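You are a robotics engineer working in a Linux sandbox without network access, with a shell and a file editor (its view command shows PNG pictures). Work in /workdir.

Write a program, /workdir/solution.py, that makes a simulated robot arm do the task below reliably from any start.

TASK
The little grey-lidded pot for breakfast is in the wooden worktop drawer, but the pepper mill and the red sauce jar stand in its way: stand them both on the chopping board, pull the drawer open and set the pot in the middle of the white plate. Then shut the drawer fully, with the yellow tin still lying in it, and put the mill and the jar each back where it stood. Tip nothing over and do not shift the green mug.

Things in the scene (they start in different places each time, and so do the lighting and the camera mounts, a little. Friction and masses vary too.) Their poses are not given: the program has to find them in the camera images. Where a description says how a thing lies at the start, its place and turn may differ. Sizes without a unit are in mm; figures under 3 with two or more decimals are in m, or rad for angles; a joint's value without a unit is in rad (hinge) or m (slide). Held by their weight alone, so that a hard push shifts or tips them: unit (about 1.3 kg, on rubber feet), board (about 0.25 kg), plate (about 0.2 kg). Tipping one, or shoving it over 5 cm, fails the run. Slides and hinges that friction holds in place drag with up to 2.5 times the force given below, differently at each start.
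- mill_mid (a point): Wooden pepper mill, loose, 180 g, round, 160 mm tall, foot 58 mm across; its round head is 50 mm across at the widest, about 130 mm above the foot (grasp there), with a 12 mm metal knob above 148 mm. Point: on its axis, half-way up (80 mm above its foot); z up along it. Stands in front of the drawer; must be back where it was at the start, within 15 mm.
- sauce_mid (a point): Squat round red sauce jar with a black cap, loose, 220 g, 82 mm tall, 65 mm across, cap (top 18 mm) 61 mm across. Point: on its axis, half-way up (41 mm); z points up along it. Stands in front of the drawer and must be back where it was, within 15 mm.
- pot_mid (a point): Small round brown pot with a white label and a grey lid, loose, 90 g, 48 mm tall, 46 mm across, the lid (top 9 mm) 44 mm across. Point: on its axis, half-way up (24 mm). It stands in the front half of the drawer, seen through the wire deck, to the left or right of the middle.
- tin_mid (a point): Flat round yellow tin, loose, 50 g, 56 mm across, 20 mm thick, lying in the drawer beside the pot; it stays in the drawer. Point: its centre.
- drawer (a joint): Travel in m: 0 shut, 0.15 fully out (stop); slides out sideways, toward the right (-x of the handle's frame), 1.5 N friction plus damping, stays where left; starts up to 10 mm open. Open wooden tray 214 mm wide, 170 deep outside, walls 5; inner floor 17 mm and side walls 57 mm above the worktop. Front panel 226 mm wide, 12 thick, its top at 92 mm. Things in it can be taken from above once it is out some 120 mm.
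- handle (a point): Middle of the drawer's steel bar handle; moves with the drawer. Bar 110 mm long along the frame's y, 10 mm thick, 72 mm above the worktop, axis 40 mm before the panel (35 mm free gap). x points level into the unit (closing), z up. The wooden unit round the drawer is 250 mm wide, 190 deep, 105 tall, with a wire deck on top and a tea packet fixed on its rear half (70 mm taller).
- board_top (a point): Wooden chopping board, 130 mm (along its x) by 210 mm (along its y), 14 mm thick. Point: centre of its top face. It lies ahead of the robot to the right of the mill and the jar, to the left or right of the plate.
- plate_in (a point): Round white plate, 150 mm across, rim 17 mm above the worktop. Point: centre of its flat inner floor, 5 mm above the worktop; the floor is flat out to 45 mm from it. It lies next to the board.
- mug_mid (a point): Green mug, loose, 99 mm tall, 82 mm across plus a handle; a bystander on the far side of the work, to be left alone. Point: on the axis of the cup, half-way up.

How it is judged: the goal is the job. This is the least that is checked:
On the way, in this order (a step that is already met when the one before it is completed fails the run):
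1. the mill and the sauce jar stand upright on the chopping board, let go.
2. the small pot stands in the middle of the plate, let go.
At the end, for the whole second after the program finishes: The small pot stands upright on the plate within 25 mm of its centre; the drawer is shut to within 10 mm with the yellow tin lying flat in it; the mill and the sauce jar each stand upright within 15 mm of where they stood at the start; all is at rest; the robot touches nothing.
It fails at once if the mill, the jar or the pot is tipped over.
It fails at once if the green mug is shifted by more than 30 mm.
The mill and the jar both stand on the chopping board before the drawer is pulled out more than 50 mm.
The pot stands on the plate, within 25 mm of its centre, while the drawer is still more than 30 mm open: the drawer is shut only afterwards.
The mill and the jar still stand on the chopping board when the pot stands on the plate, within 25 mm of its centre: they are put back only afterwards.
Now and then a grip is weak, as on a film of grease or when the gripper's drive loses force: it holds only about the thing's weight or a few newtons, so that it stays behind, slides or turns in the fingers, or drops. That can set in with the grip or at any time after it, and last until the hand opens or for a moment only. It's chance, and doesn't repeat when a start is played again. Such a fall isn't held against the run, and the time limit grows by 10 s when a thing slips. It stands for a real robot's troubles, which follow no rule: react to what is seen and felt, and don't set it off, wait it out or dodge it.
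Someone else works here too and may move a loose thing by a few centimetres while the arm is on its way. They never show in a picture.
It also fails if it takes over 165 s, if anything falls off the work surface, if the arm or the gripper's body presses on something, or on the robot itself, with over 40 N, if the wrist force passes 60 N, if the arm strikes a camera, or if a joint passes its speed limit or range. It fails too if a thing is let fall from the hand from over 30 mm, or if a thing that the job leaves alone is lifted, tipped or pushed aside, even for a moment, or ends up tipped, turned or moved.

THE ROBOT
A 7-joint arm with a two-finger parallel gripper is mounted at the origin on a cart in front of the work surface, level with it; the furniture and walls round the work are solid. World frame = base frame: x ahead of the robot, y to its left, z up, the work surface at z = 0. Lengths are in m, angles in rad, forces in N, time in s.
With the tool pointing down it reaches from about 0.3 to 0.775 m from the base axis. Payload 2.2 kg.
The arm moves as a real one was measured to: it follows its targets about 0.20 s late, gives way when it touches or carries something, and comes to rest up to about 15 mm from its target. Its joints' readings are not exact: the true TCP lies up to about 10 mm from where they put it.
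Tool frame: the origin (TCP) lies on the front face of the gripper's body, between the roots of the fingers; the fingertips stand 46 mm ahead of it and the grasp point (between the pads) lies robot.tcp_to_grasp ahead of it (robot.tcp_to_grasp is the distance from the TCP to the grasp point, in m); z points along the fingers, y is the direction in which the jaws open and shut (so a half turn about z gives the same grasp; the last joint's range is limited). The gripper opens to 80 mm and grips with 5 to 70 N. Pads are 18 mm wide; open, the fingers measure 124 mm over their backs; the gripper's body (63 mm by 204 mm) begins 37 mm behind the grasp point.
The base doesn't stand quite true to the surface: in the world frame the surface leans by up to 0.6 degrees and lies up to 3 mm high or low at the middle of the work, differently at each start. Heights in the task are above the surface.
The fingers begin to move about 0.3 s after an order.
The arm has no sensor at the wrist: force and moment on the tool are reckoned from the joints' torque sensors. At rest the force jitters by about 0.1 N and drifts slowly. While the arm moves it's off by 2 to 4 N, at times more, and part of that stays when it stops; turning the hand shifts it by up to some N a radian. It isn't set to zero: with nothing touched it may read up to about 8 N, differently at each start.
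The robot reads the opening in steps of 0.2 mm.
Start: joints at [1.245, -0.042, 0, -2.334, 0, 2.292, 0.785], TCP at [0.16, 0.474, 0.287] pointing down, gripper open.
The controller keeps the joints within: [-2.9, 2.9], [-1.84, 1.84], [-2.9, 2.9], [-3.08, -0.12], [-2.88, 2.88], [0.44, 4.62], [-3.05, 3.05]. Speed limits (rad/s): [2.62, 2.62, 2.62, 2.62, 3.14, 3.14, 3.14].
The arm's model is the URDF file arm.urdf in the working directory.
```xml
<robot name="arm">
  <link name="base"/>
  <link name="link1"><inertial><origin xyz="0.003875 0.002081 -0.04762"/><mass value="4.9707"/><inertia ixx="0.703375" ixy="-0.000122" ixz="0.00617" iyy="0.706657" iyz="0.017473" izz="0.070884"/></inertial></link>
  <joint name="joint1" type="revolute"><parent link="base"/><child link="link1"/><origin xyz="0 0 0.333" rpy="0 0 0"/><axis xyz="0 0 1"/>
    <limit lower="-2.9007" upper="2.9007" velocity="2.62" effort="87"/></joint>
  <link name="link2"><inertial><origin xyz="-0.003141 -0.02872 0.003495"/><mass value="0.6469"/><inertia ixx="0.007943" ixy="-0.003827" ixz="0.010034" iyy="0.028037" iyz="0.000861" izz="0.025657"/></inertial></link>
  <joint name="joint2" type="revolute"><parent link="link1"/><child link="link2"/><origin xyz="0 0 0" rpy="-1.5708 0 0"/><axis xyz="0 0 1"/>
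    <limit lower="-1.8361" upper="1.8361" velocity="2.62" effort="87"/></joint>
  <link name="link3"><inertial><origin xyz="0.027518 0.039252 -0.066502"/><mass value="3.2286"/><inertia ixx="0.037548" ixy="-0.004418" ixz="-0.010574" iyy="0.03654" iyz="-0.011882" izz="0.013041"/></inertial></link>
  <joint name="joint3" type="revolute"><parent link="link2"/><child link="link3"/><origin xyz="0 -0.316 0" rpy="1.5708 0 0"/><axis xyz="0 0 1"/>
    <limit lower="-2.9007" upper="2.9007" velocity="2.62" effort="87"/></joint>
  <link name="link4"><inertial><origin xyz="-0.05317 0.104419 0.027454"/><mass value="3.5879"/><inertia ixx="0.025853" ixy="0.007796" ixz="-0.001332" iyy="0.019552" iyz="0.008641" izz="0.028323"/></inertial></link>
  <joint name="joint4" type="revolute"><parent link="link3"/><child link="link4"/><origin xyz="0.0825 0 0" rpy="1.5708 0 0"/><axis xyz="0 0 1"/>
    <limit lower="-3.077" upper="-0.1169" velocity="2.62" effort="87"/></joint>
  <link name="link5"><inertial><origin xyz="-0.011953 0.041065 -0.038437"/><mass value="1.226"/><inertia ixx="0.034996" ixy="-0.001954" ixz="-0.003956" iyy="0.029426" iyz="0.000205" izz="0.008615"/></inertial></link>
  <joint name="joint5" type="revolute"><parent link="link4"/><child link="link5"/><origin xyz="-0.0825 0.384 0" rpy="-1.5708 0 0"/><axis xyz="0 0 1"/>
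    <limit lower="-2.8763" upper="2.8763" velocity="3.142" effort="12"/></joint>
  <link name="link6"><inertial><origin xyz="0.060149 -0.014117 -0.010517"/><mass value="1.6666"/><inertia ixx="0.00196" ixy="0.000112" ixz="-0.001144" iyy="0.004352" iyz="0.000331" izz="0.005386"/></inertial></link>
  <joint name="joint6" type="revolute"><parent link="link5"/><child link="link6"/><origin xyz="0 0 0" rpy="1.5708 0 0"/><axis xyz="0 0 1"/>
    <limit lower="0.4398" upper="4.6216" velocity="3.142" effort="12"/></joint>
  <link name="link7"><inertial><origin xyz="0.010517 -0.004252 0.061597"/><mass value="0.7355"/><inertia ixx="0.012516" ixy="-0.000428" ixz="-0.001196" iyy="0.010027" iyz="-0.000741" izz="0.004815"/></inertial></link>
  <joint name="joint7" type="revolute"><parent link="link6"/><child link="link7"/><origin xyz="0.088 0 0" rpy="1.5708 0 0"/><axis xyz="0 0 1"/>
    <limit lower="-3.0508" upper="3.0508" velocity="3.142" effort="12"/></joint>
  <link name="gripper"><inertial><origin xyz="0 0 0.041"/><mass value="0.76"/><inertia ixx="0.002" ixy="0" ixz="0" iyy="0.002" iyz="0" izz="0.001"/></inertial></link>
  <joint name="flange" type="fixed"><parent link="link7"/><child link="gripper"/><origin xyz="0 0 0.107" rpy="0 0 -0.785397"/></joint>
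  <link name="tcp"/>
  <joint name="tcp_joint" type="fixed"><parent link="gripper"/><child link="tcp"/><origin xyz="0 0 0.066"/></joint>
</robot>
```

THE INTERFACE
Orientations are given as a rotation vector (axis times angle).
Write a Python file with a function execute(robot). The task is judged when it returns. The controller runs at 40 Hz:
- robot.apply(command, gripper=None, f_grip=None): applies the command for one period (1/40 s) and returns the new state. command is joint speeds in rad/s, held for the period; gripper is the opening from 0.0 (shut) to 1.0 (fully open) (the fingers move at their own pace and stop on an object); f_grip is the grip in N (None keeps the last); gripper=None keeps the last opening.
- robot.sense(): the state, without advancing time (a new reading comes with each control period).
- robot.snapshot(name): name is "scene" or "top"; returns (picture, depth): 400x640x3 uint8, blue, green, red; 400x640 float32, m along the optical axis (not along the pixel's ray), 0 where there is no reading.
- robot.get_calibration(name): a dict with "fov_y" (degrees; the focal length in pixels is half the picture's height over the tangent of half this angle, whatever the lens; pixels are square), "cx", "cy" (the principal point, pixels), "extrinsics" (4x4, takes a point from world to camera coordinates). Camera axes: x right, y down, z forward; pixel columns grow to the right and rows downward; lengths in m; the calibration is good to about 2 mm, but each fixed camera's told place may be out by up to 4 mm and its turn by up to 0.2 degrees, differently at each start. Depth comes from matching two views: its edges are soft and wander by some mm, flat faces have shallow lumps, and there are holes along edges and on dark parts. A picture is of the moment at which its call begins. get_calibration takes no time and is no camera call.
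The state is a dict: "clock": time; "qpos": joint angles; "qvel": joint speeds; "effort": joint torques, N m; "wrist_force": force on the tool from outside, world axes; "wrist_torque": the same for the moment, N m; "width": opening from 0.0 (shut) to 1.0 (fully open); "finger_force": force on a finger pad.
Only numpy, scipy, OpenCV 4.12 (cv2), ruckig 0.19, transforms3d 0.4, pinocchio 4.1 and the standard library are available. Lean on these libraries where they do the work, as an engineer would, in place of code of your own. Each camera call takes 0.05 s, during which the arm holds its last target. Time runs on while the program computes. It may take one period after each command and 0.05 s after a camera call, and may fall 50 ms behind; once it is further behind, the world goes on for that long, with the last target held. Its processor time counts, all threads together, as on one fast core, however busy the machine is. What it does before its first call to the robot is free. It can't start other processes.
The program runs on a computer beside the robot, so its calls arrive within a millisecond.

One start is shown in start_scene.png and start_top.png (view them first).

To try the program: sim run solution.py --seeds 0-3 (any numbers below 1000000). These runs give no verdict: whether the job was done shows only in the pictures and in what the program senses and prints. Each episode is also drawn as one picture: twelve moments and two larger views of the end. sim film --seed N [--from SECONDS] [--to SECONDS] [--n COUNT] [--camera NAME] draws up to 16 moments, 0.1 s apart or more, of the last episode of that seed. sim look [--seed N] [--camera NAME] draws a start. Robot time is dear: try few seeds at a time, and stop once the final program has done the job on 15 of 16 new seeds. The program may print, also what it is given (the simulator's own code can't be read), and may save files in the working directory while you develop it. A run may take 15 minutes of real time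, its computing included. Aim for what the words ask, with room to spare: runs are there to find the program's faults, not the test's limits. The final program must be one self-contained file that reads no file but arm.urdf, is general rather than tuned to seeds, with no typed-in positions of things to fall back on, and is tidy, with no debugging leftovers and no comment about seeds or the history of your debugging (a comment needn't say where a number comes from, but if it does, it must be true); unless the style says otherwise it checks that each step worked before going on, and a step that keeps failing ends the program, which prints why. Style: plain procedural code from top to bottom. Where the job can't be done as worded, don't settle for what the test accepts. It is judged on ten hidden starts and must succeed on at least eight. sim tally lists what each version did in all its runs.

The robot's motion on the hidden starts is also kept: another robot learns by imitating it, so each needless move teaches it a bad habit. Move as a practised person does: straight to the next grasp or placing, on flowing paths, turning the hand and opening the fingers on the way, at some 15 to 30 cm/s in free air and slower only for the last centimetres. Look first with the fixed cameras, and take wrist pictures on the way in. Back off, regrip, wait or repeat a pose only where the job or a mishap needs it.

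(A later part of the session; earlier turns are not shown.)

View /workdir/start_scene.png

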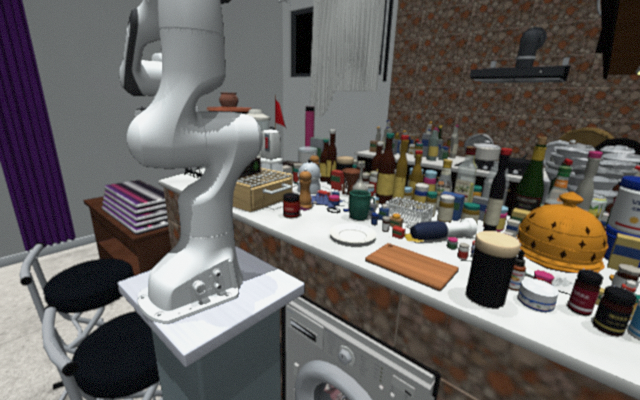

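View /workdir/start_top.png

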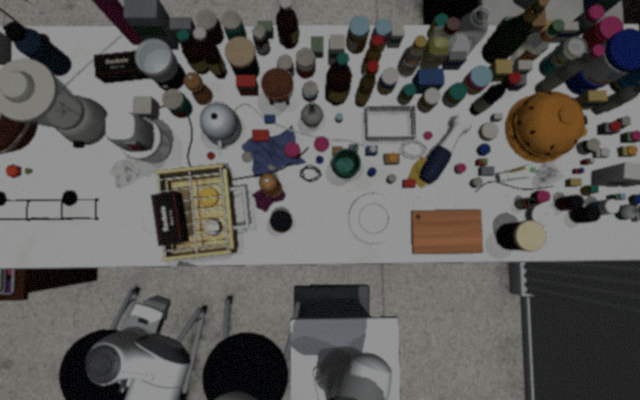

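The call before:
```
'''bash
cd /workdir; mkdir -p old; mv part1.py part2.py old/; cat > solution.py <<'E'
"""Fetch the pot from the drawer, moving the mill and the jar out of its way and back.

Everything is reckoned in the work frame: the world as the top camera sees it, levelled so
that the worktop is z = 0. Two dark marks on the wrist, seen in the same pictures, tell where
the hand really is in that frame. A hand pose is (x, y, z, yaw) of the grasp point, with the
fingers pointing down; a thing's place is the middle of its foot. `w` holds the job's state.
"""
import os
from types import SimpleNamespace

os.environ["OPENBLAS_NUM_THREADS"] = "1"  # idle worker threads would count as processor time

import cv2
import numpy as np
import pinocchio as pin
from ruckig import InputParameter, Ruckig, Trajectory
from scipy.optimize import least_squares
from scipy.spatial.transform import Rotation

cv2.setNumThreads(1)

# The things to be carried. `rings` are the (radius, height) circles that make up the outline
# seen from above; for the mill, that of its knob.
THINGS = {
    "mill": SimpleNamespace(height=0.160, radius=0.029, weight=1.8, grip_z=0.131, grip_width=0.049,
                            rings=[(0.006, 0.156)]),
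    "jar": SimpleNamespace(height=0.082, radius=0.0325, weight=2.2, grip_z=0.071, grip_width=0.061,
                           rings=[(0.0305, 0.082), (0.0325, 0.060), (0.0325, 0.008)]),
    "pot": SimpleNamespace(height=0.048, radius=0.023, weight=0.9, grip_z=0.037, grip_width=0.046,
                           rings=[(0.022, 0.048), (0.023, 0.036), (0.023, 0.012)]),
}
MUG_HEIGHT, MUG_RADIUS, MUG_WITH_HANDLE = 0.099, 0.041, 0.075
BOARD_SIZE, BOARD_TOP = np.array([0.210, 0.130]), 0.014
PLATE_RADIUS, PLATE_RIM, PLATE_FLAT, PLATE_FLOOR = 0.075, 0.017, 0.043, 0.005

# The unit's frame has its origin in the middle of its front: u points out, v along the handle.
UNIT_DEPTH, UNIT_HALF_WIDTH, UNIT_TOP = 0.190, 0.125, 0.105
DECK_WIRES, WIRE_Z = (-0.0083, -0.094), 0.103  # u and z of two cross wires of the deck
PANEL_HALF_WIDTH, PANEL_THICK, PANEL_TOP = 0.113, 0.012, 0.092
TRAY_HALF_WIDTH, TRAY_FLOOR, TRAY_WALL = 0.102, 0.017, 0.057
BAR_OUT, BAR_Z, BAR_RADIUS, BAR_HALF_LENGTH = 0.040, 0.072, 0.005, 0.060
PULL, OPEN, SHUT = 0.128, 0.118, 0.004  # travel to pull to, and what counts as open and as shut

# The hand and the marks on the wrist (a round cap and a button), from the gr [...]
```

```text
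== 0.09161 1.45 {'mill': 64, 'jar': 66, 'plate': 66} {'mill': ([531.1, 237.9,   0. ]), 'jar': ([424.3, 233.4,   0. ]), 'pot': ([505.4, 435.9,  17. ]), 'plate': ([466., -20.,   0.]), 'board': ([ 438., -228.,    0.]), 'mug': ([478., 120.,   0.])} 3.0
1.6 0.139 [330.5 362.3 243.8] s0.78 [-2.4, 4.0] [2.7] s0.83 [-0.8, 0.3] dr0.62@2 out 2.5  
2.0 0.131 [417.  310.  243.1] s0.77 [0.0, 0.0] [0.8] dr0.15@0   pot-unseen
2.2 0.124 [477.3 271.8 233.9] s0.77 [-0.4, -0.8] [0.2] dr0.09@69   
5.6 0.157 [476.9 -39.5 267.3] s0.79 [-0.4, 0.0] [-2.2] dr0.64@2 out 3.0  
6.0 0.150 [ 461.4 -136.1  264.1] s0.79 [0.0, 0.4] [-0.9] dr0.64@2 out 2.5  
6.2 0.132 [ 451.1 -203.6  230.1] s0.78 [-0.4, 0.0] [-0.6] dr0.64@2   
9.3 0.100 [428.1   7.3 220.1] s0.76 [0.0, 0.0] [0.8] dr0.63@2   mill[1.5 6. ] 
9.7 0.093 [426.8 105.6 202. ] s0.75 [0.0, 0.0] [-0.2] dr0.64@2   
10.0 0.123 [425.8 173.3 154.8] s0.75 [0.0, 0.0] [-0.1] dr0.63@2   
12.5 0.156 [427.   62.2 206.9] s0.76 [0.0, -0.4] [-0.2] dr0.64@2   
12.9 0.107 [430.7 -42.7 185.6] s0.76 [-0.4, 0.4] [0.0] dr0.64@2   
13.2 0.106 [ 430.9 -109.8  137.5] s0.72 [0.0, 0.8] [1.3] dr0.62@2   
16.1 0.106 [452.  125.1 149.7] s0.76 [0.0, -0.4] [-0.9] dr0.63@2   jar[-1.   3.8] 
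16.5 0.102 [457.4 223.6 150.1] s0.77 [0.4, 0.0] [0.8] dr0.63@2   
16.8 0.096 [460.5 291.7 149.6] s0.77 [0.4, -0.4] [0.7] dr0.10@0   
18.4 0.101 [479.9 249.6  69.3] s0.75 [-0.4, 0.4] [0.1] dr0.13@32   pot-unseen
18.8 0.121 [483.6 222.2  69.2] s0.76 [0.0, -0.4] [1.0] dr0.23@21   pot-unseen
19.9 0.124 [496.6 257.6 135.7] s0.76 [0.4, 0.0] [0.1] dr0.20@124   pot-unseen
22.2 0.110 [500.5 211.9 174.8] s0.77 [0.0, 0.0] [0.6] dr0.20@75   
22.6 0.122 [486.5 108.5 174.4] s0.76 [0.4, 0.4] [-0.3] dr0.58@123 out 124.5  jar[-0.2 -1.8] 
22.9 0.129 [477.8  41.5 161.1] s0.76 [-0.4, 0.0] [-0.4] dr0.68@123   jar[-1.   1.5] 
25.0 0.134 [469.5  -0.2  96.4] s0.76 [0.0, -0.4] [-1.1] dr0.69@123   pot-unseen
25.5 0.137 [473.7 103.6 144.1] s0.75 [0.0, -0.4] [0.9] dr0.66@123   pot[-1.8  5.5] 
25.8 0.131 [476.5 170.7 144.4] s0.76 [-0.4, 0.0] [0.9] dr0.38@67   
30.0 0.122 [448.   64.4 150.2] s0.75 [0.0, 0.0] [-1.4] dr0.63@0 out -0.5  pot-unseen
30.4 0.116 [442.8 -33.8 150.3] s0.76 [-0.4, 0.0] [0.1] dr0.63@0 out -1.0  jar[-1.7 -2. ] pot-unseen
30.7 0.104 [ 438.9 -107.4  149.1] s0.73 [-0.4, 0.8] [0.6] dr0.63@0 out -0.5  
32.9 0.084 [428.7   5.2 203.9] s0.77 [0.4, -0.4] [-0.7] dr0.63@0   pot-unseen
33.2 0.087 [427.5 104.  207.1] s0.76 [0.4, -0.4] [-0.1] dr0.61@0   pot[0.2 1.5] 
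33.5 0.089 [425.9 172.4 205.5] s0.76 [0.4, 0.4] [0.0] dr0.63@0   
36.8 0.095 [431.7 -24.6 218.9] s0.77 [-0.4, 0.0] [-1.7] dr0.63@0   jar[ 0. -5.] pot-unseen
37.2 0.089 [ 435.6 -129.7  218.8] s0.75 [0.0, 0.4] [1.3] dr0.62@0 out 0.0  
37.5 0.104 [ 436.9 -197.1  218.5] s0.78 [-0.4, 0.0] [-0.7] s0.83 [-0.4, 0.3] dr0.64@0 out -0.5  
40.4 0.095 [487.7  11.2 267.6] s0.78 [0.4, 0.0] [0.1] dr0.63@0   pot-unseen
40.9 0.093 [504.9 114.4 267.7] s0.79 [0.4, 0.0] [-1.1] dr0.62@0 out -1.0  
41.1 0.096 [515.6 181.2 266.7] s0.79 [0.0, 0.0] [-0.1] dr0.45@0   
43.5 0.096 [530.6 255.5 191.8] s0.78 [0.0, 0.0] [0.4] dr0.11@-1   
43.8 0.103 [530.2 327.5 205.5] s0.79 [0.0, 0.0] [-0.2] dr0.11@72   mill[-3.2 -6.5] 
44.4 0.099 [530.1 389.1 205.3] s0.75 [0.0, -0.4] [-0.0] dr0.40@0   
46.4 0.101 [471.6   4.  190.8] s0.77 [-0.4, 0.0] [-1.0] dr0.62@0 out -0.5  pot-unseen
46.8 0.096 [458.  -99.9 118.4] s0.75 [0.0, 0.0] [0.8] dr0.63@0   pot-unseen
47.1 0.100 [ 449.7 -166.6   69.3] s0.74 [0.0, 0.4] [1.5] dr0.62@0   
[ -0.3   3.3   1.8  -4.4   9.3 -10.5   4.   -1.4   2.2   2.4   1.6   0.9  -0.3]
== 0.10440 0.98 {'mill': 75, 'jar': 64, 'plate': 64} {'mill': ([500.2, 203.7,   0. ]), 'jar': ([394.2, 205.2,   0. ]), 'pot': ([492.1, 412.1,  17. ]), 'plate': ([ 389., -350.,    0.]), 'board': ([436.,  18.,   0.]), 'mug': ([596.,  -0.,   0.])} 5.0
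1.6 0.099 [318.1 345.9 242.3] s0.75 [1.6, 2.4] [4.1] s0.82 [-0.4, -0.7] dr0.58@4   
2.0 0.099 [396.6 285.7 241.6] s0.72 [0.0, -0.4] [1.5] s0.82 [-0.1, 0.1] dr0.32@4   pot[3.5 3. ] 
2.3 0.095 [450.6 243.1 231.6] s0.74 [0.4, 0.0] [0.9] dr0.09@154   pot[-2.7 -1. ] 
4.4 0.091 [470.  103.3 183.1] s0.73 [0.8, 0.4] [2.0] dr0.59@3 out 4.0  board[ 14. -12.] 
4.7 0.094 [454.4  34.6 181.5] s0.73 [0.0, 0.4] [1.2] dr0.59@4 out 5.0  
6.9 0.097 [416.8  79.8 201.3] s0.72 [0.4, -1.6] [0.6] dr0.59@3 out 4.0  mill[-0.2  2.7] 
7.1 0.098 [407.4 143.3 154.7] s0.73 [0.4, -0.8] [0.1] dr0.58@4 out 4.5  
8.9 0.092 [414.3 130.8 120. ] s0.72 [0.0, 1.2] [1.2] dr0.58@4 out 5.0  
11.0 0.100 [437.6 176.6 149.8] s0.73 [0.4, -0.8] [-1.0] dr0.59@4 out 4.5  
11.3 0.096 [440.4 248.1 148.2] s0.72 [-0.4, -1.6] [0.8] dr0.15@5   
12.9 0.098 [442.6 206.8  69.2] s0.71 [-0.4, 0.8] [0.6] dr0.15@27   pot[2.  4.2] 
13.2 0.102 [442.3 177.   69. ] s0.72 [0.4, 0.4] [-1.4] dr0.20@3   pot[ 0.  -1.5] 
14.3 0.100 [466.2 235.7 135.5] s0.73 [0.0, -0.8] [2.5] dr0.22@124   pot-unseen
16.5 0.095 [479.1 206.5 175.7] s0.73 [0.0, 1.2] [0.9] dr0.18@2   jar[-0.5  1.5] pot-unseen
17.6 0.097 [484.9 309.7 222.6] s0.72 [0.0, -2.0] [1.0] dr0.43@125   jar[ 0.  -2.5] pot-unseen
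17.9 0.098 [487.8 381.9 222.4] s0.77 [1.2, 0.0] [0.8] dr0.41@124   pot[0.7 3.7] 
18.5 0.099 [489.7 441.9 222.4] s0.75 [0.8, 0.4] [-2.0] dr0.43@126   
19.3 0.101 [490.2 357.4 176. ] s0.73 [0.4, 1.6] [1.3] dr0.42@126   
23.0 0.094 [ 426.6 -114.4  235.4] s0.72 [-1.2, 0.8] [-1.1] dr0.58@124 out 125.0  jar[-1.3 -1.3] 
23.4 0.096 [ 411.  -217.7  161.6] s0.72 [0.0, 0.8] [-1.7] dr0.58@125 out 126.0  
23.7 0.093 [ 402.5 -284.1  112.7] s0.62 [0.4, 2.0] [1.2] dr0.59@125 out 125.5  
26.7 0.097 [419.8 -39.9 219.5] s0.74 [0.0, -2.4] [1.2] dr0.59@124 out 125.0  jar[2.  1.5] pot[ 0.7 -2.7] 
27.1 0.101 [427.9  58.1 213.3] s0.72 [-0.4, -1.2] [1.2] dr0.60@124   
27.3 0.097 [434.4 125.7 173.1] s0.73 [0.4, 0.0] [-0.7] dr0.29@5   
30.8 0.117 [438.2 209.  149.8] s0.72 [-0.4, 1.2] [-0.3] dr0.29@0   
31.1 0.104 [435.1 137.2 148.5] s0.72 [0.4, 1.2] [-1.5] dr0.52@0 out -0.5  
32.9 0.130 [411.3 148.5 119.4] s0.72 [0.0, -1.2] [0.2] dr0.54@0   
35.0 0.140 [412.9 110.7 178.6] s0.73 [-0.4, 0.8] [0.2] dr0.52@0   jar[ 0. -3.] 
35.3 0.104 [423.   40.4 215.3] s0.71 [0.0, 0.4] [2.1] dr0.52@0   
37.4 0.096 [465.7  81.2 182.9] s0.73 [-0.4, -1.6] [-0.8] dr0.53@0   
37.7 0.090 [480.8 144.4 176.4] s0.74 [0.0, -1.2] [1.1] dr0.49@0   
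39.4 0.093 [500.4 219.  189.2] s0.74 [0.4, -0.4] [1.6] dr0.18@0   
39.7 0.108 [499.2 294.5 205.2] s0.73 [0.0, -0.8] [-1.7] dr0.07@121   mill[-1.  -2.3] 
40.3 0.102 [498.5 355.3 205.1] s0.73 [0.0, 0.8] [1.2] dr0.38@0   pot[0. 3.] 
41.2 0.093 [481.6 240.  205.3] s0.73 [0.0, 0.8] [1.4] dr0.06@0   pot[-0.7 -2.7] 
41.6 0.095 [470.4 142.3 204.4] s0.73 [0.4, 1.2] [1.2] dr0.50@0   
41.9 0.114 [462.5  68.7 177.2] s0.73 [0.4, 0.8] [1.7] dr0.51@0   
[ -0.5   0.9   1.7  -4.9   9.8 -10.7   5.7   2.5  -0.4   5.1   1.7  -0.5  -0.1]
== 0.09749 0.91 {'mill': 62, 'jar': 78, 'plate': 66} {'mill': ([414.1, 206.9,   0. ]), 'jar': ([523.6, 203.4,   0. ]), 'pot': ([409.2, 405.5,  17. ]), 'plate': ([ 411., -250.,    0.]), 'board': ([458.,   6.,   0.]), 'mug': ([584.,  -0.,   0.])} 1.0
1.4 0.104 [251.4 370.1 249.3] s0.76 [-0.4, -1.6] [3.9] s0.82 [-0.7, -0.7] dr0.56@0   jar[ 1.8 -0.8] 
1.8 0.104 [319.7 299.8 250.4] s0.77 [0.4, 0.4] [2.9] s0.82 [-0.3, -0.6] dr0.44@0   pot-unseen
2.0 0.102 [367.7 252.9 234.3] s0.76 [-0.4, 0.0] [-0.4] s0.82 [0.0, 0.1] dr0.31@0   mill[0.3 1.8] 
4.2 0.094 [432.4  94.  194.2] s0.75 [0.4, -0.4] [2.3] dr0.55@0   jar[1.5 1.3] board[-10.  20.] 
4.5 0.097 [442.7  23.6 187.2] s0.74 [0.4, 0.0] [1.2] dr0.55@0 out 0.5  
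6.8 0.099 [488.   78.9 204.8] s0.74 [0.0, 0.4] [0.4] dr0.55@0 out 1.0  jar[-2. -1.] 
7.0 0.097 [504.7 148.1 154.8] s0.75 [0.0, -0.4] [-0.2] dr0.55@0   
8.6 0.092 [509.2 180.3 106.5] s0.75 [0.0, -0.4] [0.5] dr0.50@0   
8.9 0.096 [483.1 116.6 132.3] s0.75 [0.0, 0.0] [0.3] dr0.55@0   
10.9 0.095 [459.   97.7 144.7] s0.74 [0.4, 0.0] [1.0] dr0.54@0 out 0.5  
11.3 0.104 [460.  200.6 150.1] s0.75 [0.0, 0.0] [-1.0] dr0.55@0 out 1.0  jar[-1.3  4. ] 
11.6 0.117 [459.9 268.4 149.1] s0.77 [-0.4, 0.4] [-0.8] dr0.12@1   pot-unseen
13.3 0.099 [468.1 223.6  69.4] s0.74 [0.0, 0.4] [-0.8] dr0.18@4   pot-unseen
13.6 0.099 [470.2 193.9  69.1] s0.74 [0.0, -0.4] [-0.2] dr0.26@4   pot-unseen
14.8 0.094 [447.4 226.1 135.1] s0.76 [0.4, 0.4] [-0.1] dr0.26@2   pot-unseen
17.8 0.089 [412.5 -15.3 249.2] s0.75 [0.4, 0.0] [-0.4] dr0.60@125 out 126.0  
18.2 0.095 [ 412.5 -113.7  202.8] s0.78 [0.0, -0.4] [0.5] dr0.60@125   
18.4 0.093 [ 412.  -182.1  153.6] s0.76 [0.4, 0.0] [0.5] s0.80 [0.1, -0.6] dr0.60@125 out 125.5  
21.4 0.093 [439.7 -23.3 218.9] s0.76 [0.0, 0.0] [0.8] dr0.60@125 out 126.0  jar[1.5 0.8] pot[0.  4.3] 
21.8 0.099 [450.7  73.3 212.7] s0.74 [-0.4, 0.4] [0.7] dr0.60@125   pot[-0.7 -1.5] 
22.1 0.099 [459.  146.1 168.8] s0.75 [0.0, -0.4] [1.0] dr0.33@92   
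25.2 0.099 [461.9 297.7 150.6] s0.75 [0.0, -0.4] [0.8] dr0.06@15   jar[-1.5 -0.8] 
25.6 0.101 [459.2 193.2 149.8] s0.75 [0.0, 0.0] [-0.8] dr0.53@0 out -0.5  
25.9 0.095 [457.4 125.3 149.9] s0.74 [-0.4, 0.0] [1.6] dr0.54@0 out 0.0  pot[0.2 2. ] 
27.6 0.092 [466.8  84.2 124.7] s0.74 [0.0, 0.4] [0.3] dr0.55@0   
27.9 0.094 [497.  151.3 119.5] s0.75 [0.0, 0.0] [0.1] dr0.56@0   
30.0 0.099 [490.7  93.9 199.5] s0.76 [0.4, 0.4] [-1.2] dr0.53@0   jar[-1.2 -4.3] 
30.3 0.095 [474.3  24.6 218.8] s0.76 [0.4, 0.0] [-0.0] dr0.55@0   
32.5 0.092 [436.5  77.  193.6] s0.74 [-0.4, 0.4] [0.4] dr0.55@0   
32.8 0.090 [426.9 147.6 180.9] s0.75 [0.0, -0.4] [1.1] dr0.53@0   
34.5 0.097 [414.2 222.8 189.2] s0.75 [0.0, -0.8] [-0.2] dr0.35@0   pot[0.5 2. ] 
34.9 0.096 [414.  296.9 204.7] s0.76 [0.0, 0.0] [-0.5] dr0.10@1   mill[-1.5 -2.3] 
35.4 0.101 [413.3 357.9 204.4] s0.67 [-0.4, -1.2] [0.1] dr0.30@0   mill[ 1.  -1.8] 
36.3 0.097 [424.9 255.3 205. ] s0.77 [0.4, 0.4] [-1.0] dr0.15@2   
36.7 0.097 [432.  156.8 204.4] s0.75 [-0.4, 0.4] [0.3] dr0.55@0   
37.0 0.103 [437.2  89.  181.6] s0.74 [0.0, 0.4] [-0.1] dr0.55@0   jar[ 0.2 -1.5] 
[ -0.1   3.5   2.3  -2.9   8.6 -11.6   6.3   0.2  -1.9   4.3  -1.4   0.2   0.2]
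== 0.09580 0.85 {'mill': 69, 'jar': 90, 'plate': 63} {'mill': ([394.5, 179.3,   0. ]), 'jar': ([500.7, 182.3,   0. ]), 'pot': ([499.4, 374.7,  17. ]), 'plate': ([ 382., -279.,    0.]), 'board': ([448., -84.,   0.]), 'mug': ([588.,   8.,   0.])} 6.5
1.4 0.104 [240.7 361.  247.9] s0.74 [-2.4, 1.6] [-5.9] s0.80 [-0.3, 0.0] dr0.58@6   
1.8 0.102 [310.5 279.7 249.4] s0.73 [-0.4, -0.8] [-3.0] s0.80 [-0.3, -0.6] dr0.54@5 out 6.0  
2.1 0.099 [355.6 226.4 235.6] s0.72 [0.0, -0.8] [0.5] s0.80 [0.0, -1.0] dr0.35@7   
4.1 0.089 [408.4 104.2 180.7] s0.71 [-0.4, -0.8] [-1.6] dr0.60@5   
4.5 0.087 [422.3   7.5 182.7] s0.71 [-0.4, -1.2] [-0.3] dr0.59@5   
4.7 0.093 [433.3 -59.7 181.7] s0.73 [-0.4, -0.8] [0.1] dr0.59@6 out 6.5  
6.9 0.096 [463.2 -43.7 219. ] s0.74 [0.0, -0.8] [-1.5] dr0.59@6   
7.3 0.094 [477.5  53.5 213. ] s0.73 [0.4, 0.0] [-1.2] dr0.58@5 out 6.0  
7.6 0.092 [487.6 126.9 168.9] s0.73 [0.4, 0.0] [-0.8] dr0.56@5   
9.4 0.089 [479.4 101.4 137.2] s0.71 [0.0, 0.0] [1.1] dr0.59@6 out 6.5  
9.7 0.091 [465.2  31.4 144.2] s0.72 [0.4, 0.4] [-1.0] dr0.59@5 out 6.0  
13.8 0.100 [451.6  64.3 150.5] s0.71 [0.0, 0.0] [0.0] dr0.59@6 out 6.5  plate[ 1. -2.] 
14.2 0.093 [452.7 162.7 150.5] s0.72 [0.4, 0.0] [-1.0] dr0.58@6   
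14.5 0.098 [453.1 231.1 149. ] s0.72 [0.4, 0.4] [-1.7] dr0.16@7   
16.1 0.108 [451.4 194.8  70. ] s0.71 [0.0, 0.4] [-0.0] dr0.18@16   pot-unseen
16.4 0.101 [451.  165.9  70. ] s0.71 [0.4, 0.0] [0.1] dr0.17@47   pot[1.5 2.2] 
17.4 0.099 [473.9 199.2 135.8] s0.73 [0.0, 0.0] [0.1] dr0.11@37   pot-unseen
20.5 0.088 [431.8 -49.5 250.6] s0.73 [-0.4, -0.8] [1.4] dr0.57@124 out 125.0  
20.9 0.093 [ 414.2 -146.4  233.3] s0.76 [-0.4, -0.8] [-0.4] dr0.57@125 out 125.5  
21.2 0.094 [ 398.1 -218.3  179.9] s0.76 [-0.4, -0.8] [-2.1] dr0.55@125   
24.3 0.095 [417.5 -50.2 220.2] s0.72 [-0.4, 0.4] [0.4] dr0.56@125 out 126.0  pot[ 0.5 -1.7] 
24.7 0.096 [430.1  47.3 213.4] s0.73 [0.0, 0.4] [-0.1] dr0.55@125 out 125.5  
25.0 0.101 [439.3 114.6 173.4] s0.71 [0.4, 0.4] [-0.2] dr0.29@68   
28.3 0.104 [452.4 206.8 150.5] s0.73 [0.4, 0.4] [-1.6] dr0.30@0   
28.7 0.097 [451.  107.8 150.7] s0.71 [-0.4, -0.4] [0.8] dr0.56@0   
29.0 0.098 [450.1  39.3 150.3] s0.71 [-0.4, 0.0] [1.1] dr0.56@0   
32.8 0.091 [472.   58.8 144.6] s0.73 [0.0, 0.0] [-1.4] dr0.55@0   
33.1 0.094 [484.4 122.7 127.2] s0.73 [0.0, 0.4] [-0.4] dr0.56@0   
35.1 0.099 [485.1 106.1 170.9] s0.72 [0.4, 0.0] [-0.4] dr0.56@0   
35.5 0.101 [470.9   9.2 218.3] s0.74 [0.8, -0.4] [0.0] dr0.56@0   jar[-2.  -4.8] 
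35.7 0.105 [461.5 -58.1 220. ] s0.73 [-0.4, 0.0] [0.7] dr0.57@0   
37.7 0.102 [433.2 -47.8 182.7] s0.71 [-0.4, -0.4] [0.2] dr0.57@0   
38.2 0.101 [417.2  55.2 183. ] s0.72 [-0.4, 0.0] [-0.6] dr0.56@0 out 0.5  
38.4 0.109 [407.3 121.5 177.2] s0.71 [-0.4, 0.0] [-0.7] dr0.56@0 out 0.0  
40.2 0.102 [394.1 198.6 193. ] s0.72 [0.0, 0.4] [-0.1] s0.79 [0.1, 0.4] dr0.44@0   
40.5 0.109 [394.6 270.2 205.2] s0.73 [0.4, 0.0] [-0.2] s0.79 [0.4, 0.3] dr0.16@0   mill[-0.7 -3.8] 
41.1 0.107 [394.6 331.7 205. ] s0.68 [-0.4, 0.0] [-1.3] s0.79 [0.1, 0.6] dr0.50@0   
42.3 0.094 [418.3 148.5 205.6] s0.73 [0.0, -0.4] [-1.7] dr0.56@0   
42.7 0.112 [430.2  43.8 180.3] s0.72 [0.0, 0.0] [0.5] dr0.56@0   
43.0 0.103 [437.  -23.7 132.1] s0.70 [0.4, -0.4] [0.5] dr0.56@0 out 0.5  
[ -1.6   7.8   0.1   0.8   9.7 -12.8   3.6  -4.4   1.7  -4.9   0.4   0.8  -0.7]
```

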